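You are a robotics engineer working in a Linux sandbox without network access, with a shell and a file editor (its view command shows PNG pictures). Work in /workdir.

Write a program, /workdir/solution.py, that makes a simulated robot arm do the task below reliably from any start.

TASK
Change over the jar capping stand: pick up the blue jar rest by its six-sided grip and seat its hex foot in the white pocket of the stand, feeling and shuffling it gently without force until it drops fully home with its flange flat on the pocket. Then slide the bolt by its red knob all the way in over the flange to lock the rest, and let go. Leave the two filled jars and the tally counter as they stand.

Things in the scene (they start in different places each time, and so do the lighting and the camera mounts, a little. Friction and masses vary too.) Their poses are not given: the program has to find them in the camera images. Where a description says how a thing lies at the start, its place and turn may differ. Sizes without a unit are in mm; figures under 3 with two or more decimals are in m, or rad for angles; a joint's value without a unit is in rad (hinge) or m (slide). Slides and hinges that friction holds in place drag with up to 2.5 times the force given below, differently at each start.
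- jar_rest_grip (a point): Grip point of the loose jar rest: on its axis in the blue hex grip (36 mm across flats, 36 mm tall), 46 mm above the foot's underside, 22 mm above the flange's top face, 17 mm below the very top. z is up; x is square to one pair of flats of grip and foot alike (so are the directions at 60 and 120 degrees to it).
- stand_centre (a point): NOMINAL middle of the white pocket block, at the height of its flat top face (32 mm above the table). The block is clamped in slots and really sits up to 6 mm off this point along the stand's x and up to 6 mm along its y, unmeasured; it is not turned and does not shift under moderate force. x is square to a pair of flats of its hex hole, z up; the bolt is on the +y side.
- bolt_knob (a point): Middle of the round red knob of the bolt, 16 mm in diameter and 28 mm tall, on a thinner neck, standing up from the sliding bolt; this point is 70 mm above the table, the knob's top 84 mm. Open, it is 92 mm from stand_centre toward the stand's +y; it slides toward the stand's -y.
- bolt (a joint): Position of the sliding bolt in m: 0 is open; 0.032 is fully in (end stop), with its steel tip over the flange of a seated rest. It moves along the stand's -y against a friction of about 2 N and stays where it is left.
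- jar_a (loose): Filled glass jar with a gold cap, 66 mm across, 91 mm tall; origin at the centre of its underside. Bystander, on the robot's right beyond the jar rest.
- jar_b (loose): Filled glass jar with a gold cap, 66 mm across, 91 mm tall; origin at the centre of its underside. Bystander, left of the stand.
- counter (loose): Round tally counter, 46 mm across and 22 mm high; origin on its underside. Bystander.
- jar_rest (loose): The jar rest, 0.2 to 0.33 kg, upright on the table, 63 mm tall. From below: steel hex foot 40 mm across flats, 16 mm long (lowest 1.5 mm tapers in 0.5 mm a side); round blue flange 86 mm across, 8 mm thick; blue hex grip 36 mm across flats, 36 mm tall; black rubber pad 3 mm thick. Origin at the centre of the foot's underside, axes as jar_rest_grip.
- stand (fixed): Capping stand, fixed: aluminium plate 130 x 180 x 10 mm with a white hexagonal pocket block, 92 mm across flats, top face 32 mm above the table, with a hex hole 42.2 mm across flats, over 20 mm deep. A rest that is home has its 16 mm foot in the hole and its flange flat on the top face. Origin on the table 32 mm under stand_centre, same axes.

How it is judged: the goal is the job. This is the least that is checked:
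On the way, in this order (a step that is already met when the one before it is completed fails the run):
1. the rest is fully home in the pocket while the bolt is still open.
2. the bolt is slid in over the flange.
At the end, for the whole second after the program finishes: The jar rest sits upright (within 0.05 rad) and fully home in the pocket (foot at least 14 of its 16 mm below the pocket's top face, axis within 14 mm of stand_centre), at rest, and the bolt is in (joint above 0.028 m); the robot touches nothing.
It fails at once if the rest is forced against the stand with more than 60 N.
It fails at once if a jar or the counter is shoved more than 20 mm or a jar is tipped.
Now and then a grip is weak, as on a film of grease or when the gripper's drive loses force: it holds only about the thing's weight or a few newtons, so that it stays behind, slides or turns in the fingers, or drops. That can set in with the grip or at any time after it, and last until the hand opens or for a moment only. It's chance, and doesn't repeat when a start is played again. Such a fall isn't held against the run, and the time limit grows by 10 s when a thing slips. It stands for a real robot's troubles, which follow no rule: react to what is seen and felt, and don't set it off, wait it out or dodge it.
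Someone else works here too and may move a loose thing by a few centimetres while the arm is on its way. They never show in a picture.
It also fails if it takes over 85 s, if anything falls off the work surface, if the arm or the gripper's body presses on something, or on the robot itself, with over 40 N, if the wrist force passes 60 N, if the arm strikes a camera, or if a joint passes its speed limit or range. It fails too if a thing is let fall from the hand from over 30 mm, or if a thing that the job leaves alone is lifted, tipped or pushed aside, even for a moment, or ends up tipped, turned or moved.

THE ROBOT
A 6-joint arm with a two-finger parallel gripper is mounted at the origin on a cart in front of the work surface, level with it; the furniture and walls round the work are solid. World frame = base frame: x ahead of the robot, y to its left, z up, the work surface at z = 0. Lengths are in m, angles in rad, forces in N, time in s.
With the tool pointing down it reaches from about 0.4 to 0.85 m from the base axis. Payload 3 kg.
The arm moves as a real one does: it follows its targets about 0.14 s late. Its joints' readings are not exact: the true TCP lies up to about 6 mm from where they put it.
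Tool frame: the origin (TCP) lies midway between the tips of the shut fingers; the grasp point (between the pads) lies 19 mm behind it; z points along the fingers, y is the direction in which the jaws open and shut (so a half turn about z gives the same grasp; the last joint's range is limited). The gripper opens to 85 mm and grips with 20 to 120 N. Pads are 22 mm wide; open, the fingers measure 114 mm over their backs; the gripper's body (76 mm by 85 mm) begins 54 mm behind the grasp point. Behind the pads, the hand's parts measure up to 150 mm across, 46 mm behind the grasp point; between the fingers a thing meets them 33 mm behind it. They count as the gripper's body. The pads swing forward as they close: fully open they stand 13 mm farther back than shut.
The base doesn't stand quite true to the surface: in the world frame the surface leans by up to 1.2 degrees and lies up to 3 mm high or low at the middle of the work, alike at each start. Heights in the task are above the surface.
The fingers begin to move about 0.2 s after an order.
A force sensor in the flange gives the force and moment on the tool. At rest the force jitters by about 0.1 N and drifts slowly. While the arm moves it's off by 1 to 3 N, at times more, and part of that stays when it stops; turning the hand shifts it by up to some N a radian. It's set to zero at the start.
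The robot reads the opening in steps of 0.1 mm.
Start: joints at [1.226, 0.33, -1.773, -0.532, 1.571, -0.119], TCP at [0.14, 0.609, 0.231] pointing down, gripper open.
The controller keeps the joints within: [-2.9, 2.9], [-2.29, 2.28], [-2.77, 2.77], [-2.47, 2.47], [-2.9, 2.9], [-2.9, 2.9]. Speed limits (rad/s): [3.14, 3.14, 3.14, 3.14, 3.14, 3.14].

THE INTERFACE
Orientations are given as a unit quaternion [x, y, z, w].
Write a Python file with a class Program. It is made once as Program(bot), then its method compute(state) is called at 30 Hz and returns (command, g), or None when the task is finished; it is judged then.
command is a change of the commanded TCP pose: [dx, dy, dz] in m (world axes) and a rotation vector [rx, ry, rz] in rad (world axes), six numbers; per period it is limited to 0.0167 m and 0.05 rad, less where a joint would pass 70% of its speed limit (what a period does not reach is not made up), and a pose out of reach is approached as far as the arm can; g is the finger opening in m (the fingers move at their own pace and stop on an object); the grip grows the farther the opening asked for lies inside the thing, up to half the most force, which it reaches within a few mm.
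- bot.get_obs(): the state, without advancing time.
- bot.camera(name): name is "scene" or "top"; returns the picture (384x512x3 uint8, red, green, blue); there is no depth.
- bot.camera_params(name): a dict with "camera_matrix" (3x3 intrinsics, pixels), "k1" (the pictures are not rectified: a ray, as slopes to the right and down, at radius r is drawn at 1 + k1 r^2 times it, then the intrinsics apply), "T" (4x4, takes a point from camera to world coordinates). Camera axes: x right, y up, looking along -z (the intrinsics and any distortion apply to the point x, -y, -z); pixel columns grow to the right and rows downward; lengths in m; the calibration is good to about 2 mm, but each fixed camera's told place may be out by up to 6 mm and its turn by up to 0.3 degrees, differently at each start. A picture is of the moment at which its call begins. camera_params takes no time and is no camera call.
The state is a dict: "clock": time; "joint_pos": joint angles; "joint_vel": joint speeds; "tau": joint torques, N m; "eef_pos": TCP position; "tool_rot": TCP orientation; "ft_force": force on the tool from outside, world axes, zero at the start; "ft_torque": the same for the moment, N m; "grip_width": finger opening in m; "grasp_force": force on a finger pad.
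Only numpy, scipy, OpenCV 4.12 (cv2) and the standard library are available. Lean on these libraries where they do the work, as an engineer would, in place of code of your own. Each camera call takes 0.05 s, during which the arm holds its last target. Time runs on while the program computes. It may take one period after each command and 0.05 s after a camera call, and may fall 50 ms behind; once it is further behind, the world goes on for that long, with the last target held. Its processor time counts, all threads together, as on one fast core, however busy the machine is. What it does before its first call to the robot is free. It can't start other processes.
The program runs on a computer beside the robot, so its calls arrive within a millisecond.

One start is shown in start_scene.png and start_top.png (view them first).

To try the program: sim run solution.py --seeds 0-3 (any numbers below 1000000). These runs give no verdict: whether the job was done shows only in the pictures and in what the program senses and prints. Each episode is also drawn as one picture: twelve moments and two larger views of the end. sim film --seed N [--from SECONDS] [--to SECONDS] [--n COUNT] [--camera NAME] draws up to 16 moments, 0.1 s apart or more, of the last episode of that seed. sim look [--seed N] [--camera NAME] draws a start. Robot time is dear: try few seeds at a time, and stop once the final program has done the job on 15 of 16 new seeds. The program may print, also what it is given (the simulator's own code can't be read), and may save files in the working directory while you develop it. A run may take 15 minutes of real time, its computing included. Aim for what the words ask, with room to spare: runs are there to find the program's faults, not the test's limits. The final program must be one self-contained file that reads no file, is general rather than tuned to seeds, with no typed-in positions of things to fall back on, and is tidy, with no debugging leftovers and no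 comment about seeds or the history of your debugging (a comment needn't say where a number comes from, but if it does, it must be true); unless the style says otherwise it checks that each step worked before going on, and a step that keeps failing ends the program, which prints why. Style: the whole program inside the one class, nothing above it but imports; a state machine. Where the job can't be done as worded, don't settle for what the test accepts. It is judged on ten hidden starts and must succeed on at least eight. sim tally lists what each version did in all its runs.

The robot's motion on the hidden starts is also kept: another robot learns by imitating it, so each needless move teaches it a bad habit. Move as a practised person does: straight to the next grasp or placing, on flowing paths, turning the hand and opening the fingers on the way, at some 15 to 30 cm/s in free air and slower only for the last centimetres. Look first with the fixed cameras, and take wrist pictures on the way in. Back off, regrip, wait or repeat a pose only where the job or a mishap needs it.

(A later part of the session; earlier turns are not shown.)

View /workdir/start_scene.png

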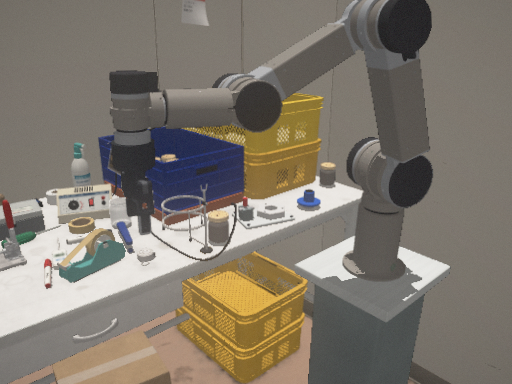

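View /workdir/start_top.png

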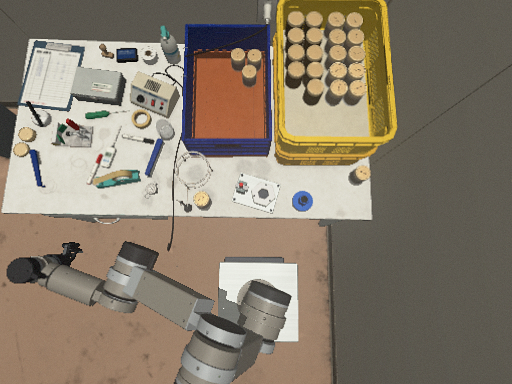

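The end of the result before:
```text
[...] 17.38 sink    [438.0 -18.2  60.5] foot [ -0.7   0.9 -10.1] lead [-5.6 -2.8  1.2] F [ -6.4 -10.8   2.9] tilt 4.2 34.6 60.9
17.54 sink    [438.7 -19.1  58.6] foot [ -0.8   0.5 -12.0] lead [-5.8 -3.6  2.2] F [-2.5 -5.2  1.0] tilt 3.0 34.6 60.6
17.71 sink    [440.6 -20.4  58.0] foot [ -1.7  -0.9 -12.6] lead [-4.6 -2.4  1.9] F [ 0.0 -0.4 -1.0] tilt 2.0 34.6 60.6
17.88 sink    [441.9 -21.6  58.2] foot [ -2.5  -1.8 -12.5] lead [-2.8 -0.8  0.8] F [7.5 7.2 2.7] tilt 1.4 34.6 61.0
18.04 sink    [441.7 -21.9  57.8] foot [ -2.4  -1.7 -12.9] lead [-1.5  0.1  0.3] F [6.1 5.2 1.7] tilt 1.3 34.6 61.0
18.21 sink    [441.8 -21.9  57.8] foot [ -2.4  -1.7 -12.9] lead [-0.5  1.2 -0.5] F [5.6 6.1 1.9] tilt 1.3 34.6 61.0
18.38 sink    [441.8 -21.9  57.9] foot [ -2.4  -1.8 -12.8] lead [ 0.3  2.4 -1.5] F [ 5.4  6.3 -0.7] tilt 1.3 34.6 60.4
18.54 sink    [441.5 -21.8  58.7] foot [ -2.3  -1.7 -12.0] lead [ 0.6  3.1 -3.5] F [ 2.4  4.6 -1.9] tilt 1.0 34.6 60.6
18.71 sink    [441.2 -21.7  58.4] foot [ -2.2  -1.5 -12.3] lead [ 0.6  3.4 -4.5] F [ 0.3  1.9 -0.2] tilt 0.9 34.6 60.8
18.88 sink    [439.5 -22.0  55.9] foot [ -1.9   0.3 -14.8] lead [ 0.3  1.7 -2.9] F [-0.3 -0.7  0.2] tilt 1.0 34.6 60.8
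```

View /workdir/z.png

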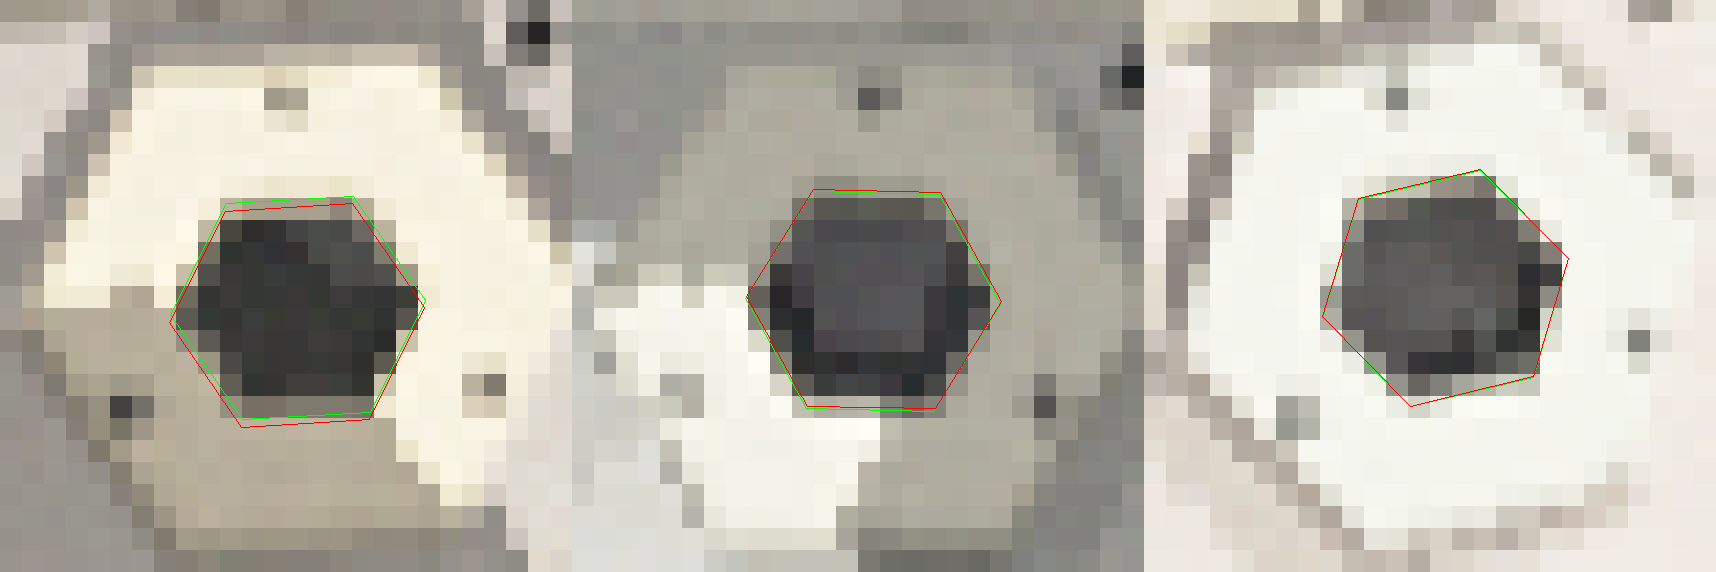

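```bash
cd /workdir && cat solution.py
```

```bash
cd /workdir && md5sum solution.py && sim run solution.py --seeds 300-307
```

```text
import cv2
import numpy as np
from scipy.interpolate import BSpline
from scipy.optimize import least_squares
from scipy.spatial.transform import Rotation


class Program:
    """Seats the jar rest in the capping stand and locks it with the bolt.

    A state machine. Each state is a method run once a period; the begin_ methods lead into them.

        survey > reach > grip > carry > lower > slide > sink > release
               > reach_knob > shoot > let_go > withdraw > finished

    The foot goes in as a person would put it in: leaning a little, one edge dips into the
    hole, slides to the far wall, and the rest is straightened as it sinks.
    After a mishap the states back_out, reopen and stand_clear lead back into that line.
    All is reckoned in a frame that is level with the bench; units are m, rad, N and s.
    """

    # The rest; heights from the underside of its foot
    FOOT = 0.016
    FLANGE_TOP = 0.024
    FLANGE_RADIUS = 0.043
    GRIP_TOP = 0.060
    GRIP_FLATS = 0.036
    REST_TOP = 0.063
    PAD_RADIUS = 0.0145

    # The stand; places from its nominal centre, heights from the table
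    POCKET_TOP = 0.032
    HOLE_FLATS = 0.0422
    SCREWS = np.array([[0.055, 0.105], [0.055, -0.055], [-0.055, -0.055], [-0.055, 0.105]])
    SCREW_HEIGHT = 0.011
    KNOB_OPEN = 0.092
    KNOB_HEIGHT = 0.070
    KNOB_WIDTH = 0.016
    BOLT_TRAVEL = 0.032

    JAR_RADIUS = 0.033
    JAR_HEIGHT = 0.091

    # The bench against the robot's base, measured by touch and by the cameras
    BENCH_LEAN = Rotation.from_rotvec([0.0, 0.021, 0.0])
    BENCH_PIVOT = np.array([0.45, 0.0, 0.0])

    # How the work is done
    PERIOD = 1 / 30
    HOLD_HEIGHT = 0.038       # fingertips above the foot's underside
    TRAVEL_HEIGHT = 0.28      # fingertips above the clutter on the bench
    NEAREST_REACH = 0.44
    SIDE_ROOM = (-0.35, 0.12)  # the range of y in which the hand may stand aside
    CARRY_CLEARANCE = 0.022
    LEAN = np.radians(7.0)
    LEAD_IN = 0.009           # the leaning foot is lowered this far short of the hole
    WIDE = 0.080
    PAD_GIVE = 0.0014         # the opening reads this much less than a firmly gripped thing
    MAX_TRIES = 4
    TIME_LIMIT = 80.0

    UP = np.array([0.0, 0.0, 1.0])

    def __init__(self, bot):
        self.bot = bot
        self.cameras = {name: dict(bot.camera_params(name)) for name in ("top", "scene")}
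        for camera in self.cameras.values():
            camera["place"] = self.to_bench(camera["T"][:3, 3])
            camera["axes"] = self.BENCH_LEAN.inv().as_matrix() @ camera["T"][:3, :3]
        self.forces = []
        self.zero = np.zeros(3)
        self.sense(bot.get_obs())
        self.target, self.target_rot = self.tcp, self.tcp_rot
        self.sent, self.sent_rot = self.tcp, self.tcp_rot
        self.velocity = np.zeros(3)
        self.opening = self.WIDE
        self.arm_offset = np.zeros(3)     # the arm's reading less the cameras', at the stand
        self.last_picture = self.now
        self.tries = {}
        self.twists = [-1, 1]             # the ways still to try if the hex is gripped askew
        self.enter("survey")

    def compute(self, state):
        self.sense(state)
        if self.now > self.TIME_LIMIT:
            self.give_up("out of time while in state " + self.state)
        if self.state != "finished":
            getattr(self, self.state)()
        if self.state == "finished":
            return None
        return self.command(), self.opening

    # ------------------------------------------------------------------ machinery

    def enter(self, state):
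        self.state, self.since = state, self.now

    def elapsed(self):
        return self.now - self.since

    def give_up(self, why):
        print("Stopped: " + why)
        self.enter("finished")

    def may_retry(self, why):
        """Counts a mishap; ends the program when the same one keeps happening."""
        self.tries[why] = self.tries.get(why, 0) + 1
        if self.tries[why] >= self.MAX_TRIES:
            self.give_up("%s, %d times" % (why, self.tries[why]))
            return False
        print("%.1f s: %s; trying again" % (self.now, why))
        return True

    def sense(self, obs):
        self.now = obs["clock"]
        self.tcp = self.to_bench(obs["eef_pos"])
        self.tcp_rot = self.BENCH_LEAN.inv() * Rotation.from_quat(obs["tool_rot"])
        self.width = obs["grip_width"]
        self.squeeze = obs["grasp_force"]
        self.forces = self.forces[-7:] + [self.BENCH_LEAN.inv().apply(obs["ft_force"])]
        self.force = np.mean(self.forces[-2:], axis=0) - self.zero

    def tare(self):
        self.zero = np.median(self.forces, axis=0)
        self.force = np.mean(self.forces[-2:], axis=0) - self.zero

    def picture(self, camera):
        """Takes a picture; self.tcp is then the hand's place in it."""
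        self.sense(self.bot.get_obs())
        image = self.bot.camera(camera).astype(np.float32)
        self.now = self.last_picture = self.bot.get_obs()["clock"]
        return image

    def command(self):
        """The step from the pose last sent toward the target, small enough to be made in full.

        Near the base the joints turn fastest for a vertical step, so that is kept shorter.
        """
        most = np.array([0.015, 0.015, 0.009])
        step = most * self.limit((self.target - self.sent) / most, 1.0)
        turn = self.limit((self.target_rot * self.sent_rot.inv()).as_rotvec(), 0.04)
        self.sent = self.sent + step
        self.sent_rot = Rotation.from_rotvec(turn) * self.sent_rot
        return self.BENCH_LEAN.apply([step, turn]).ravel()

    # ------------------------------------------------------------------ geometry

    def to_bench(self, point):
        return self.BENCH_LEAN.inv().apply(point - self.BENCH_PIVOT) + self.BENCH_PIVOT

    @staticmethod
    def limit(vector, length):
        return vector * min(1.0, length / (np.linalg.norm(vector) + 1e-12))

    @staticmethod
    def heading(angle):
        return np.array([np.cos(angle), np.sin(angle), 0.0])

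    @staticmethod
    def at_height(point, height):
        return np.array([point[0], point[1], height])

    @staticmethod
    def leaning(slope):
        """The rotation that tips the vertical over by the given slope in x and y."""
        return Rotation.from_rotvec(np.arctan([-slope[1], slope[0], 0.0]))

    @staticmethod
    def hand_down(jaw_angle):
        """The hand pointing down, its jaws closing along the given heading."""
        return Rotation.from_euler("xz", [np.pi, jaw_angle - np.pi / 2])

    @staticmethod
    def distance_to_segment(points, start, span):
        """Distances in the plane from points to the segment from start to start + span."""
        offsets, span = points[..., :2] - start[:2], span[:2]
        along = np.clip(offsets @ span / (span @ span + 1e-12), 0, 1)
        return np.linalg.norm(offsets - along[..., None] * span, axis=-1)

    @staticmethod
    def hex_normals(yaw):
        angles = np.asarray(yaw)[..., None] + np.arange(6) * np.pi / 3
        return np.stack([np.cos(angles), np.sin(angles)], -2)

    # ------------------------------------------------------------------ motion

    def plan(self, points, rot, speed=0.3, creep=(0.0, 0.0), end_speed=0.0, turning=(0.0, 0.8)):
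        """Plans a flowing path from the present target, guided by points and ending on the last.

        creep is (distance, speed) for the last stretch; the hand turns to rot between the two
        shares of the path given by turning.
        """
        start_speed = np.linalg.norm(self.velocity)
        lead = [self.target + 0.1 * self.velocity] if start_speed > 0.02 else []
        control = np.array([self.target, *lead, *points])
        degree = min(2, len(control) - 1)
        knots = np.r_[[0] * degree, np.linspace(0, 1, len(control) - degree + 1), [1] * degree]
        self.path = BSpline(knots, control, degree)(np.linspace(0, 1, 160))
        steps = np.diff(self.path, axis=0)
        lengths = np.linalg.norm(steps, axis=1) + 1e-9
        run = np.r_[0, np.cumsum(lengths)]
        bend = np.linalg.norm(np.diff(steps / lengths[:, None], axis=0), axis=1) / lengths[1:]
        cap = np.r_[start_speed, np.minimum(speed, np.sqrt(0.6 / (bend + 1e-6))), end_speed]
        cap = np.where(run[-1] - run < creep[0], np.minimum(cap, creep[1]), cap)
        self.turn_from = self.target_rot
        self.turn = (rot * self.target_rot.inv()).as_rotvec()
        turn_run = np.array(turning) * run[-1]
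        turn_speed = np.ptp(turn_run) * 0.8 / (np.linalg.norm(self.turn) + 1e-6)
        cap = np.where((run >= turn_run[0]) & (run <= turn_run[1]), np.minimum(cap, turn_speed), cap)
        gap = run[:, None] - run[None, :]
        speeds = np.sqrt((cap ** 2 + 2 * np.where(gap > 0, 0.6, -0.45) * gap).min(axis=1))
        self.path_times = np.r_[0, np.cumsum(2 * lengths / (speeds[1:] + speeds[:-1] + 1e-9))]
        self.turn_times = np.interp(turn_run, run, self.path_times)
        self.path_start = self.now

    def follow(self):
        """Advances along the planned path; true once its end is commanded."""
        time = self.now - self.path_start + self.PERIOD
        here, ahead = (np.array([np.interp(t, self.path_times, axis) for axis in self.path.T])
                       for t in (time, time + self.PERIOD))
        self.target, self.velocity = here, (ahead - here) / self.PERIOD
        share = np.interp(time, self.turn_times, [0, 1])
        self.target_rot = Rotation.from_rotvec(share ** 2 * (3 - 2 * share) * self.turn) * self.turn_from
        return time >= self.path_times[-1]

    def arrived(self, within):
        late = self.now - self.path_start - self.path_times[-1]
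        return self.follow() and (np.linalg.norm(self.tcp - self.target) < within or late > 0.6)

    def glide(self, velocity):
        self.velocity = velocity
        self.target = self.target + velocity * self.PERIOD

    def recoil(self, back=0.002):
        """Takes back the lead that the target has over the arm, to stop at once on a contact."""
        self.target = self.tcp - self.limit(self.target - self.tcp, back)
        self.velocity = np.zeros(3)

    @staticmethod
    def press(speed, resistance, wanted):
        """A speed that dies away as the resistance reaches the wanted force, then reverses."""
        return speed * np.clip(1 - resistance / wanted, -1, 1)

    @staticmethod
    def give_way(force):
        """A speed that yields to a sideways force."""
        return np.sign(force) * np.clip(np.abs(force) - 1.2, 0, 8) * 0.0013

    # ------------------------------------------------------------------ camera tools

    def project(self, camera, points):
        p = self.cameras[camera]
        local = (points - p["place"]) @ p["axes"]
        slopes = local[..., :2] * [1, -1] / -local[..., 2:]
        slopes = slopes * (1 + p["k1"] * (slopes ** 2).sum(-1, keepdims=True))
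        return slopes * np.diag(p["camera_matrix"])[:2] + p["camera_matrix"][:2, 2]

    def unproject(self, camera, pixels, height):
        """Where the pixels' rays meet the level plane at the given height."""
        p = self.cameras[camera]
        pixels = np.asarray(pixels, float)
        slopes = cv2.undistortPoints(pixels.reshape(-1, 1, 2), p["camera_matrix"],
                                     np.array([p["k1"], 0, 0, 0])).reshape(pixels.shape)
        rays = np.concatenate([slopes * [1, -1], -np.ones_like(slopes[..., :1])], -1) @ p["axes"].T
        return p["place"] + rays * (height - p["place"][2]) / rays[..., 2:]

    def scene_jacobian(self, point):
        """Pixels of shift in the scene picture per metre that the point moves, 2 x 3."""
        return (self.project("scene", point + 0.001 * np.eye(3)) - self.project("scene", point)).T / 0.001

    def top_patch(self, image, centre, radius):
        """The top picture round a point: offsets in the point's level plane, and colours."""
        pixels = self.grid(12, 12) + np.round(self.project("top", centre))
        offsets = (self.unproject("top", pixels, centre[2]) - centre)[:, :2]
        inside = np.linalg.norm(offsets, axis=1) < radius
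        return offsets[inside], self.sample(image, pixels[inside]).astype(float)

    @staticmethod
    def grid(across, down, step=1.0):
        axes = (np.arange(-reach, reach + step / 2, step) for reach in (across, down))
        return np.stack(np.meshgrid(*axes), -1).reshape(-1, 2)

    @staticmethod
    def sample(image, pixels):
        table = pixels.astype(np.float32).reshape(-1, pixels.shape[-2], 2)
        return cv2.remap(image, table, None, cv2.INTER_LINEAR).reshape(pixels.shape[:-1] + image.shape[2:])

    @staticmethod
    def blobs(mask, smallest, largest):
        _, _, stats, centres = cv2.connectedComponentsWithStats(mask.astype(np.uint8))
        return [c for c, area in zip(centres[1:], stats[1:, 4]) if smallest <= area <= largest]

    @staticmethod
    def redness(image):
        return image[..., 0] - np.maximum(image[..., 1], image[..., 2])

    @staticmethod
    def blueness(image):
        return image[..., 2] - image[..., 0]

    @staticmethod
    def shade(image):
        """Darkness on a log scale, on which a mark has the same contrast in light and in shadow."""
        return -np.log(image.mean(axis=2) + 10)

    def dark_dots(self, image):
        """How much darker each pixel is than its neighbours in every direction."""
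        shade = self.shade(image)
        lines = (np.ones((1, 7)), np.ones((7, 1)), np.eye(5), np.eye(5)[::-1])
        dots = np.min([cv2.morphologyEx(shade, cv2.MORPH_TOPHAT, line.astype(np.uint8)) for line in lines], axis=0)
        return cv2.GaussianBlur(dots, (0, 0), 0.6) + 1e-4

    def centre_on_dots(self, dots, pixels):
        around = self.grid(1.5, 1.5, 0.5)
        for _ in range(4):
            weights = self.sample(dots, pixels[:, None] + around) ** 2
            pixels = pixels + weights @ around / weights.sum(axis=1, keepdims=True)
        return pixels

    @staticmethod
    def coverage(distance):
        """How much of a top-camera pixel a shape covers, given the distance outside its edge."""
        return np.clip(0.5 - distance / 0.0055, 0, 1)

    @staticmethod
    def misfit(regions, colours):
        """What is left of the pixels' colours once each region has been given its best colour."""
        transposed = np.swapaxes(regions, -1, -2)
        gram = transposed @ regions + 1e-3 * np.eye(regions.shape[-1])
        return regions @ np.linalg.solve(gram, transposed @ colours) - colours

    # ------------------------------------------------------------------ finding things

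    def screw_places(self, centre, yaw):
        """The plate's four screws, for one pose of the stand or for many."""
        cos, sin = np.cos(yaw)[..., None], np.sin(yaw)[..., None]
        x, y = self.SCREWS.T
        return np.stack([centre[..., :1] + cos * x - sin * y, centre[..., 1:2] + sin * x + cos * y,
                         np.full_like(cos * x, self.SCREW_HEIGHT)], -1)
< truncated lines 340-687 >
....0, (self.width + self.PAD_GIVE) / corners))
                self.rest_yaw = self.jaw_angle = self.jaw_angle + self.twists.pop() * askew
                self.begin_reopen()
            else:
                self.begin_stand_clear()

    def note_hold(self):
        """Notes where the rest sits in the hand, and the unknowns that may put its foot elsewhere.

        The jaws centre the rest between them; along the pads it stays where it stood. Each
        unknown is a column: what one standard deviation of it does to the arm's place as the
        cameras see it, and to the rest's place in the hand.
        """
        self.hold = self.tcp_rot.inv().apply(self.rest - self.tcp) * [1, 0, 1]
        pads, jaws, _ = self.tcp_rot.as_matrix().T
        pads_at_stand = self.seating_rot(0.0).apply([1, 0, 0])
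        none = np.zeros(3)
        unknowns = [(0.005 * pads, 0.005 * pads_at_stand),    # arm against camera, along the pads
                    (0.006 * jaws, none),                     # the same along the jaws
                    (0.0018 * pads, none),                    # the change in these on the way over
                    (0.0018 * jaws, none),
                    (none, (self.rest_doubt if self.watched else 0.008) * pads_at_stand),
                    (none, 0.0012 * self.UP)]
        self.arm_spread, self.hand_spread = np.transpose(unknowns, (1, 2, 0))
        self.correction = np.zeros(3)
        self.lead_in = self.LEAD_IN
        self.backed_out = False

    def holding(self):
        return self.width > self.GRIP_FLATS - 0.004

    def foot(self):
        """Where the held rest's foot is, as the cameras see it."""
        return self.tcp + self.tcp_rot.apply(self.hold) + self.correction

    def dropped(self):
        """Starts the recovery if the rest has left the fingers."""
        if self.holding():
            return False
        if self.may_retry("the rest slipped out of the fingers"):
            if self.state == "carry" and self.left_behind():
                self.begin_reopen()
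            else:
                self.rest = self.at_height(self.foot(), 0.0)
                self.begin_stand_clear()
        return True

    def left_behind(self):
        """Whether the rest is seen standing on the table where it was gripped."""
        before = self.rest
        self.watch_rest()
        return (self.watched and np.linalg.norm(self.rest - before) < 0.02
                and not self.over_stand(self.rest, 0.03))

    # ------------------------------------------------------------------ states: seating

    def seating_rot(self, lean):
        return self.leaning(np.tan(lean) * self.slide_way) * self.hand_down(self.slide_angle)

    def lead_in_place(self, height):
        """The fingertips' place with the leaning foot short of the hole and height above it."""
        foot = self.hole - self.lead_in * self.slide_way + height * self.UP
        return foot - self.correction - self.seating_rot(self.LEAN).apply(self.hold)

    def begin_carry(self):
        """Plans the way to above the pocket: low, but over any jar and bowed away from the crates."""
        goal = self.lead_in_place(self.CARRY_CLEARANCE)
        span = goal - self.target
        bow = np.clip(0.085 - self.distance_to_segment(self.crates, self.target, span).min(initial=1), 0, 0.03)
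        passing = self.distance_to_segment(self.jars, self.target + self.limit(span, 0.02), span)
        over_jar = passing.min(initial=1) < self.JAR_RADIUS + self.FLANGE_RADIUS + 0.025 + bow
        height = goal[2] + 0.008 + (self.JAR_HEIGHT - self.POCKET_TOP if over_jar else 0)
        points = [self.target + (height - self.target[2]) * self.rest_lean.apply(self.UP)]
        for share in (0.1, 0.7) if over_jar else (0.5,) if bow > 0 else ():
            points.append(self.at_height(self.target + share * span - [1.5 * bow, 0, 0], height))
        points += [self.at_height(goal - self.limit(span, 0.06) / 2, goal[2] + 0.008), goal]
        self.plan(points, self.seating_rot(self.LEAN), speed=0.25, end_speed=0.03, turning=(0.15, 0.95))
        self.enter("carry")

    def carry(self):
        if not self.dropped() and self.follow():
            self.begin_lower()

    def sight_foot(self):
        """Corrects the foot's place from the scene picture, in which the hole's place is known."""
        image = self.picture("scene")
        foot = self.foot() - self.correction
        lean = self.tcp_rot * Rotation.from_euler("x", np.pi)
        shift = self.flange_shift("scene", image, foot, lean, self.scene_shift, (9, 9))
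        if shift is None:
            return False
        jacobian = self.scene_jacobian(foot + self.FLANGE_TOP * self.UP)
        surprise = shift - self.scene_shift
        spread = self.hand_spread - self.arm_spread
        effect, noise = jacobian @ spread, np.diag([0.25, 0.3]) ** 2
        if surprise @ np.linalg.solve(effect @ effect.T + noise, surprise) > 9:
            spread[2, -1] = 0.01     # it has slid in the fingers
            effect = jacobian @ spread
        estimate = effect.T @ np.linalg.solve(effect @ effect.T + noise, surprise)
        self.correction = spread @ estimate
        self.arm_offset = self.at_height(self.arm_spread @ estimate, 0.0)
        return True

    def begin_lower(self):
        speed = 0.04 if self.sight_foot() else 0.012
        self.tare()
        goal = self.lead_in_place(0.004)
        self.plan([self.at_height(goal, (goal[2] + self.target[2]) / 2), goal], self.seating_rot(self.LEAN),
                  speed=speed, creep=(0.004, 0.015), end_speed=0.006)
        self.enter("lower")

    def lower(self):
        """Brings the leaning foot down to just above the pocket."""
        if self.dropped():
            return
        if self.force[2] > 5:
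            self.recoil()
        elif not self.follow():
            if abs(self.force[2]) < 1.5:
                self.tare()
            return
        self.begin_feeling("slide")

    def begin_feeling(self, state):
        self.farthest, self.last_gain = -np.inf, self.now
        self.straightened = 0.0
        self.enter(state)

    def stalled(self, progress):
        if progress > self.farthest + 0.0005:
            self.farthest, self.last_gain = progress, self.now
        return self.now - self.last_gain > 1.8

    def slide(self):
        """Dips the low edge into the hole and slides it to the far wall until the foot drops in."""
        if self.dropped():
            return
        foot = self.foot() - self.hole
        if self.force[2] > 5 and foot[2] > 0.0035:
            # A touch this early means that the rest has slid down in the fingers.
            self.hold[2] += foot[2] - 0.001
        sideways = np.cross(self.UP, self.slide_way)
        down = self.press(0.006, self.force[2], 8.0) if self.force[2] < 8 or self.force[2] > 16 else 0.0
        forward = self.press(0.008, -self.force @ self.slide_way - 0.3 * max(self.force[2], 0), 3.5)
        self.glide(forward * self.slide_way * (foot[2] < 0.005) - down * self.UP
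                   + self.give_way(self.force @ sideways) * sideways)
        if foot[2] < -0.003:
            self.begin_feeling("sink")
        elif foot @ self.slide_way > 0.009 or self.stalled(foot @ self.slide_way - 2 * foot[2]):
            self.miss("the foot did not find the hole")

    def sink(self):
        """Lets the foot down the hole, straightening it, until the flange lies on the pocket."""
        if self.dropped():
            return
        depth = self.POCKET_TOP - self.foot()[2]
        self.straightened = min(1.0, self.straightened + self.PERIOD / 1.4)
        lean = self.LEAN * (1 + np.cos(np.pi * self.straightened)) / 2
        foot = self.target + self.target_rot.apply(self.hold)
        self.target_rot = self.seating_rot(lean)
        self.target = foot - self.target_rot.apply(self.hold)
        speed = np.interp(self.FOOT - self.FLANGE_RADIUS * lean - depth, [0.002, 0.004], [0.004, 0.008])
        self.glide(np.r_[self.give_way(self.force[:2]), -self.press(speed, self.force[2], 10.0)])
        landed = lean < 0.01 and self.force[2] > 3.5 + 0.4 * np.linalg.norm(self.force[:2])
        if self.stalled(depth) or depth > self.FOOT + 0.004 or (landed and depth > self.FOOT - 0.003):
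            self.recoil()
            if self.seen_home():
                self.opening = self.GRIP_FLATS + 0.014
                self.arm_offset = self.at_height(self.arm_offset + self.foot() - self.hole, 0.0)
                self.enter("release")
            else:
                self.miss("the foot did not go home")

    def release(self):
        if self.width > self.GRIP_FLATS + 0.004:
            self.begin_reach_knob()
        elif self.elapsed() > 2:
            self.give_up("the fingers do not open")

    # ------------------------------------------------------------------ states: locking

    def begin_reach_knob(self, travel=0.0):
        """Goes to straddle the knob, which stands travel along its way."""
        goal = self.knob + self.arm_offset + (travel + 0.006) * self.bolt_way - 0.005 * self.UP
        height = max(goal[2] + 0.05, self.target[2])
        self.plan([self.at_height(self.target, height), self.at_height(goal, height), goal],
                  self.hand_down(self.stand_yaw + np.pi / 2), speed=0.2, creep=(0.012, 0.04), turning=(0.25, 0.8))
        self.opening = self.KNOB_WIDTH + np.interp(travel, [0, 0.02], [0.038, 0.022])
        self.seating_checked = False
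        self.enter("reach_knob")

    def reach_knob(self):
        """Rises from the rest, checks on the way that it has stayed home, and straddles the knob."""
        if not self.seating_checked and self.elapsed() > 0.5:
            self.seating_checked = self.seen_home(0.005)
            if not self.seating_checked:
                self.rest = self.hole
                if self.may_retry("the rest is not home after letting go"):
                    self.begin_stand_clear()
                return
        if np.linalg.norm((self.tcp - self.path[-1])[:2]) > 0.02 or self.tcp[2] > self.path[-1, 2] + 0.03:
            self.tare()
        elif self.force[2] > 6:
            self.recoil()
            self.felt_stop = False
            self.begin_withdraw()
            return
        if self.arrived(0.005):
            self.tare()
            self.opening = self.KNOB_WIDTH - 0.0003
            self.enter("shoot")

    def shoot(self):
        """Pinches the knob lightly and slides it in until the end stop is felt."""
        travel = (self.tcp - self.knob - self.arm_offset) @ self.bolt_way
        resistance = -self.force @ self.bolt_way
        sideways = np.cross(self.UP, self.bolt_way)
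        speed = np.interp(travel, [0.012, 0.022], [0.035, 0.012]) * np.clip((self.elapsed() - 0.15) / 0.2, 0, 1)
        self.glide(speed * np.clip((12 - resistance) / 4, -1, 1) * self.bolt_way
                   + self.give_way(self.force @ sideways) * sideways + self.give_way(self.force[2]) / 2 * self.UP)
        stopped = resistance > 9.5 and self.elapsed() > 0.8
        if stopped or travel > self.BOLT_TRAVEL + 0.012 or self.elapsed() > 5:
            self.felt_stop = stopped and travel > self.BOLT_TRAVEL - 0.008
            self.recoil(0.001)
            self.opening = self.KNOB_WIDTH + 0.010
            self.enter("let_go")

    def let_go(self):
        if self.width > self.KNOB_WIDTH + 0.005:
            self.begin_withdraw()
        elif self.elapsed() > 2:
            self.give_up("the fingers do not open")

    def begin_withdraw(self):
        self.plan([self.tcp + 0.07 * self.UP], self.target_rot, speed=0.2)
        self.enter("withdraw")

    def withdraw(self):
        """Rises clear, then checks by eye that the bolt is in and the rest still home."""
        if not self.arrived(0.005):
            return
        travel = self.knob_place(self.picture("scene"))
        if travel is None:
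            travel = self.BOLT_TRAVEL if self.felt_stop else 0.0
        if travel < self.BOLT_TRAVEL - (0.007 if self.felt_stop else 0.003):
            if self.may_retry("the bolt is not in"):
                self.begin_reach_knob(max(travel, 0.0))
        elif self.seen_home(0.005):
            print("The rest is seated and the bolt is in.")
            self.enter("finished")
        else:
            self.give_up("the bolt is in, but the rest is not seen to be home")

    # ------------------------------------------------------------------ states: recovering

    def miss(self, why):
        """After a first miss with this grip, backs out and aims afresh; after a second, regrips."""
        if not self.may_retry(why):
            return
        if self.backed_out or self.squeeze < 45:
            self.rest = self.at_height(self.foot(), 0.0)
            self.begin_stand_clear()
            return
        self.backed_out = True
        self.lead_in += 0.003
        self.arm_spread[:, 2:4] *= 3
        self.velocity = np.zeros(3)
        self.plan([self.at_height(self.target, self.lead_in_place(0.014)[2])], self.target_rot, speed=0.04)
        self.enter("back_out")

    def back_out(self):
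        if not self.dropped() and self.arrived(0.003):
            self.begin_lower()

    def begin_reopen(self):
        self.opening = self.WIDE
        self.velocity = np.zeros(3)
        self.enter("reopen")

    def reopen(self):
        """Opens the hand for a fresh grip on a rest that still stands under it."""
        if self.width > self.WIDE - 0.015:
            if self.tcp[2] < self.rest[2] + self.HOLD_HEIGHT + 0.006:
                self.target_rot = self.rest_lean * self.hand_down(self.jaw_angle)
                self.begin_grip()
            else:
                self.begin_reach()
        elif self.elapsed() > 2:
            self.give_up("the fingers do not open")

    def begin_stand_clear(self, side=None):
        """Opens the hand and takes it out of the top camera's view of the rest."""
        self.side = side or (1 if self.rest[1] < np.mean(self.SIDE_ROOM) else -1)
        goal = np.array([self.NEAREST_REACH, np.clip(self.rest[1] + self.side * 0.24, *self.SIDE_ROOM), 0.17])
        self.opening = self.WIDE
        self.jaw_angle = self.slide_angle
        self.velocity = np.zeros(3)
        self.plan([self.at_height(self.target, goal[2]), goal], self.hand_down(np.pi / 2), turning=(0.3, 1))
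        self.path_start += 0.35
        self.enter("stand_clear")

    def stand_clear(self):
        if not self.arrived(0.01):
            return
        top, scene = self.picture("top"), self.picture("scene")
        found = self.find_rest(top, scene)
        self.now = self.bot.get_obs()["clock"]
        if not found:
            if self.may_retry("the rest is not to be seen standing"):
                self.begin_stand_clear(-self.side)
        elif (np.linalg.norm((self.rest - self.hole)[:2]) < 0.003 and self.rest_lean.magnitude() == 0
              and self.seen_home(0.007)):
            self.begin_reach_knob()
        else:
            self.begin_reach()
```

```text
8276c8b2229691abb5e8434983b74896  solution.py
seed 300: ran (18.56 s, 0.11 s of it while the program computed)
  peaks (forces smoothed over 0.04 s; joint_speed as a share of its limit): {'wrist_N': 19.59, 'joint_speed': 0.47}; upsets: ['jar_rest was moved 15 mm at 3.4 s']
  printed:
    The rest is seated and the bolt is in.
seed 301: ran (28.83 s, 0.17 s of it while the program computed)
  peaks (forces smoothed over 0.04 s; joint_speed as a share of its limit): {'wrist_N': 24.15, 'joint_speed': 0.26}; upsets: ['jar_rest was moved 23 mm at 3.4 s']
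  printed:
    13.1 s: the foot did not go home; trying again
    19.9 s: the foot did not go home; trying again
    The rest is seated and the bolt is in.
seed 302: ran (26.16 s, 0.17 s of it while the program computed)
  peaks (forces smoothed over 0.04 s; joint_speed as a share of its limit): {'wrist_N': 23.54, 'joint_speed': 0.45}; upsets: ['jar_rest was moved 35 mm at 3.7 s']
  printed:
    6.8 s: the fingers did not close on the flats; trying again
    The rest is seated and the bolt is in.
seed 303: ran (18.75 s, 0.13 s of it while the program computed)
  peaks (forces smoothed over 0.04 s; joint_speed as a share of its limit): {'wrist_N': 22.09, 'joint_speed': 0.46}
  printed:
    The rest is seated and the bolt is in.
seed 304: ran (29.77 s, 0.12 s of it while the program computed)
  peaks (forces smoothed over 0.04 s; joint_speed as a share of its limit): {'wrist_N': 23.28, 'joint_speed': 0.46}
  printed:
    17.9 s: the bolt is not in; trying again
    21.5 s: the bolt is not in; trying again
    25.0 s: the bolt is not in; trying again
    Stopped: the bolt is not in, 4 times
seed 305: ran (18.17 s, 0.12 s of it while the program computed)
  peaks (forces smoothed over 0.04 s; joint_speed as a share of its limit): {'wrist_N': 22.28, 'joint_speed': 0.46}; upsets: ['jar_rest was moved 32 mm at 3.1 s']
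  printed:
    The rest is seated and the bolt is in.
seed 306: ran (18.56 s, 0.11 s of it while the program computed)
  peaks (forces smoothed over 0.04 s; joint_speed as a share of its limit): {'wrist_N': 22.94, 'joint_speed': 0.46}; upsets: ['jar_rest was moved 31 mm at 3.1 s']
  printed:
    The rest is seated and the bolt is in.
seed 307: ran (18.75 s, 0.12 s of it while the program computed)
  peaks (forces smoothed over 0.04 s; joint_speed as a share of its limit): {'wrist_N': 18.09, 'joint_speed': 0.47}
  printed:
    The rest is seated and the bolt is in.
seed 300 drawn, picture: /workdir/pics/film_72_300.png
seed 301 drawn, picture: /workdir/pics/film_72_301.png
seed 302 drawn, picture: /workdir/pics/film_72_302.png
seed 303 drawn, picture: /workdir/pics/film_72_303.png
seed 304 drawn, picture: /workdir/pics/film_72_304.png
seed 305 drawn, picture: /workdir/pics/film_72_305.png
seed 306 drawn, picture: /workdir/pics/film_72_306.png
seed 307 drawn, picture: /workdir/pics/film_72_307.png
8 run
```

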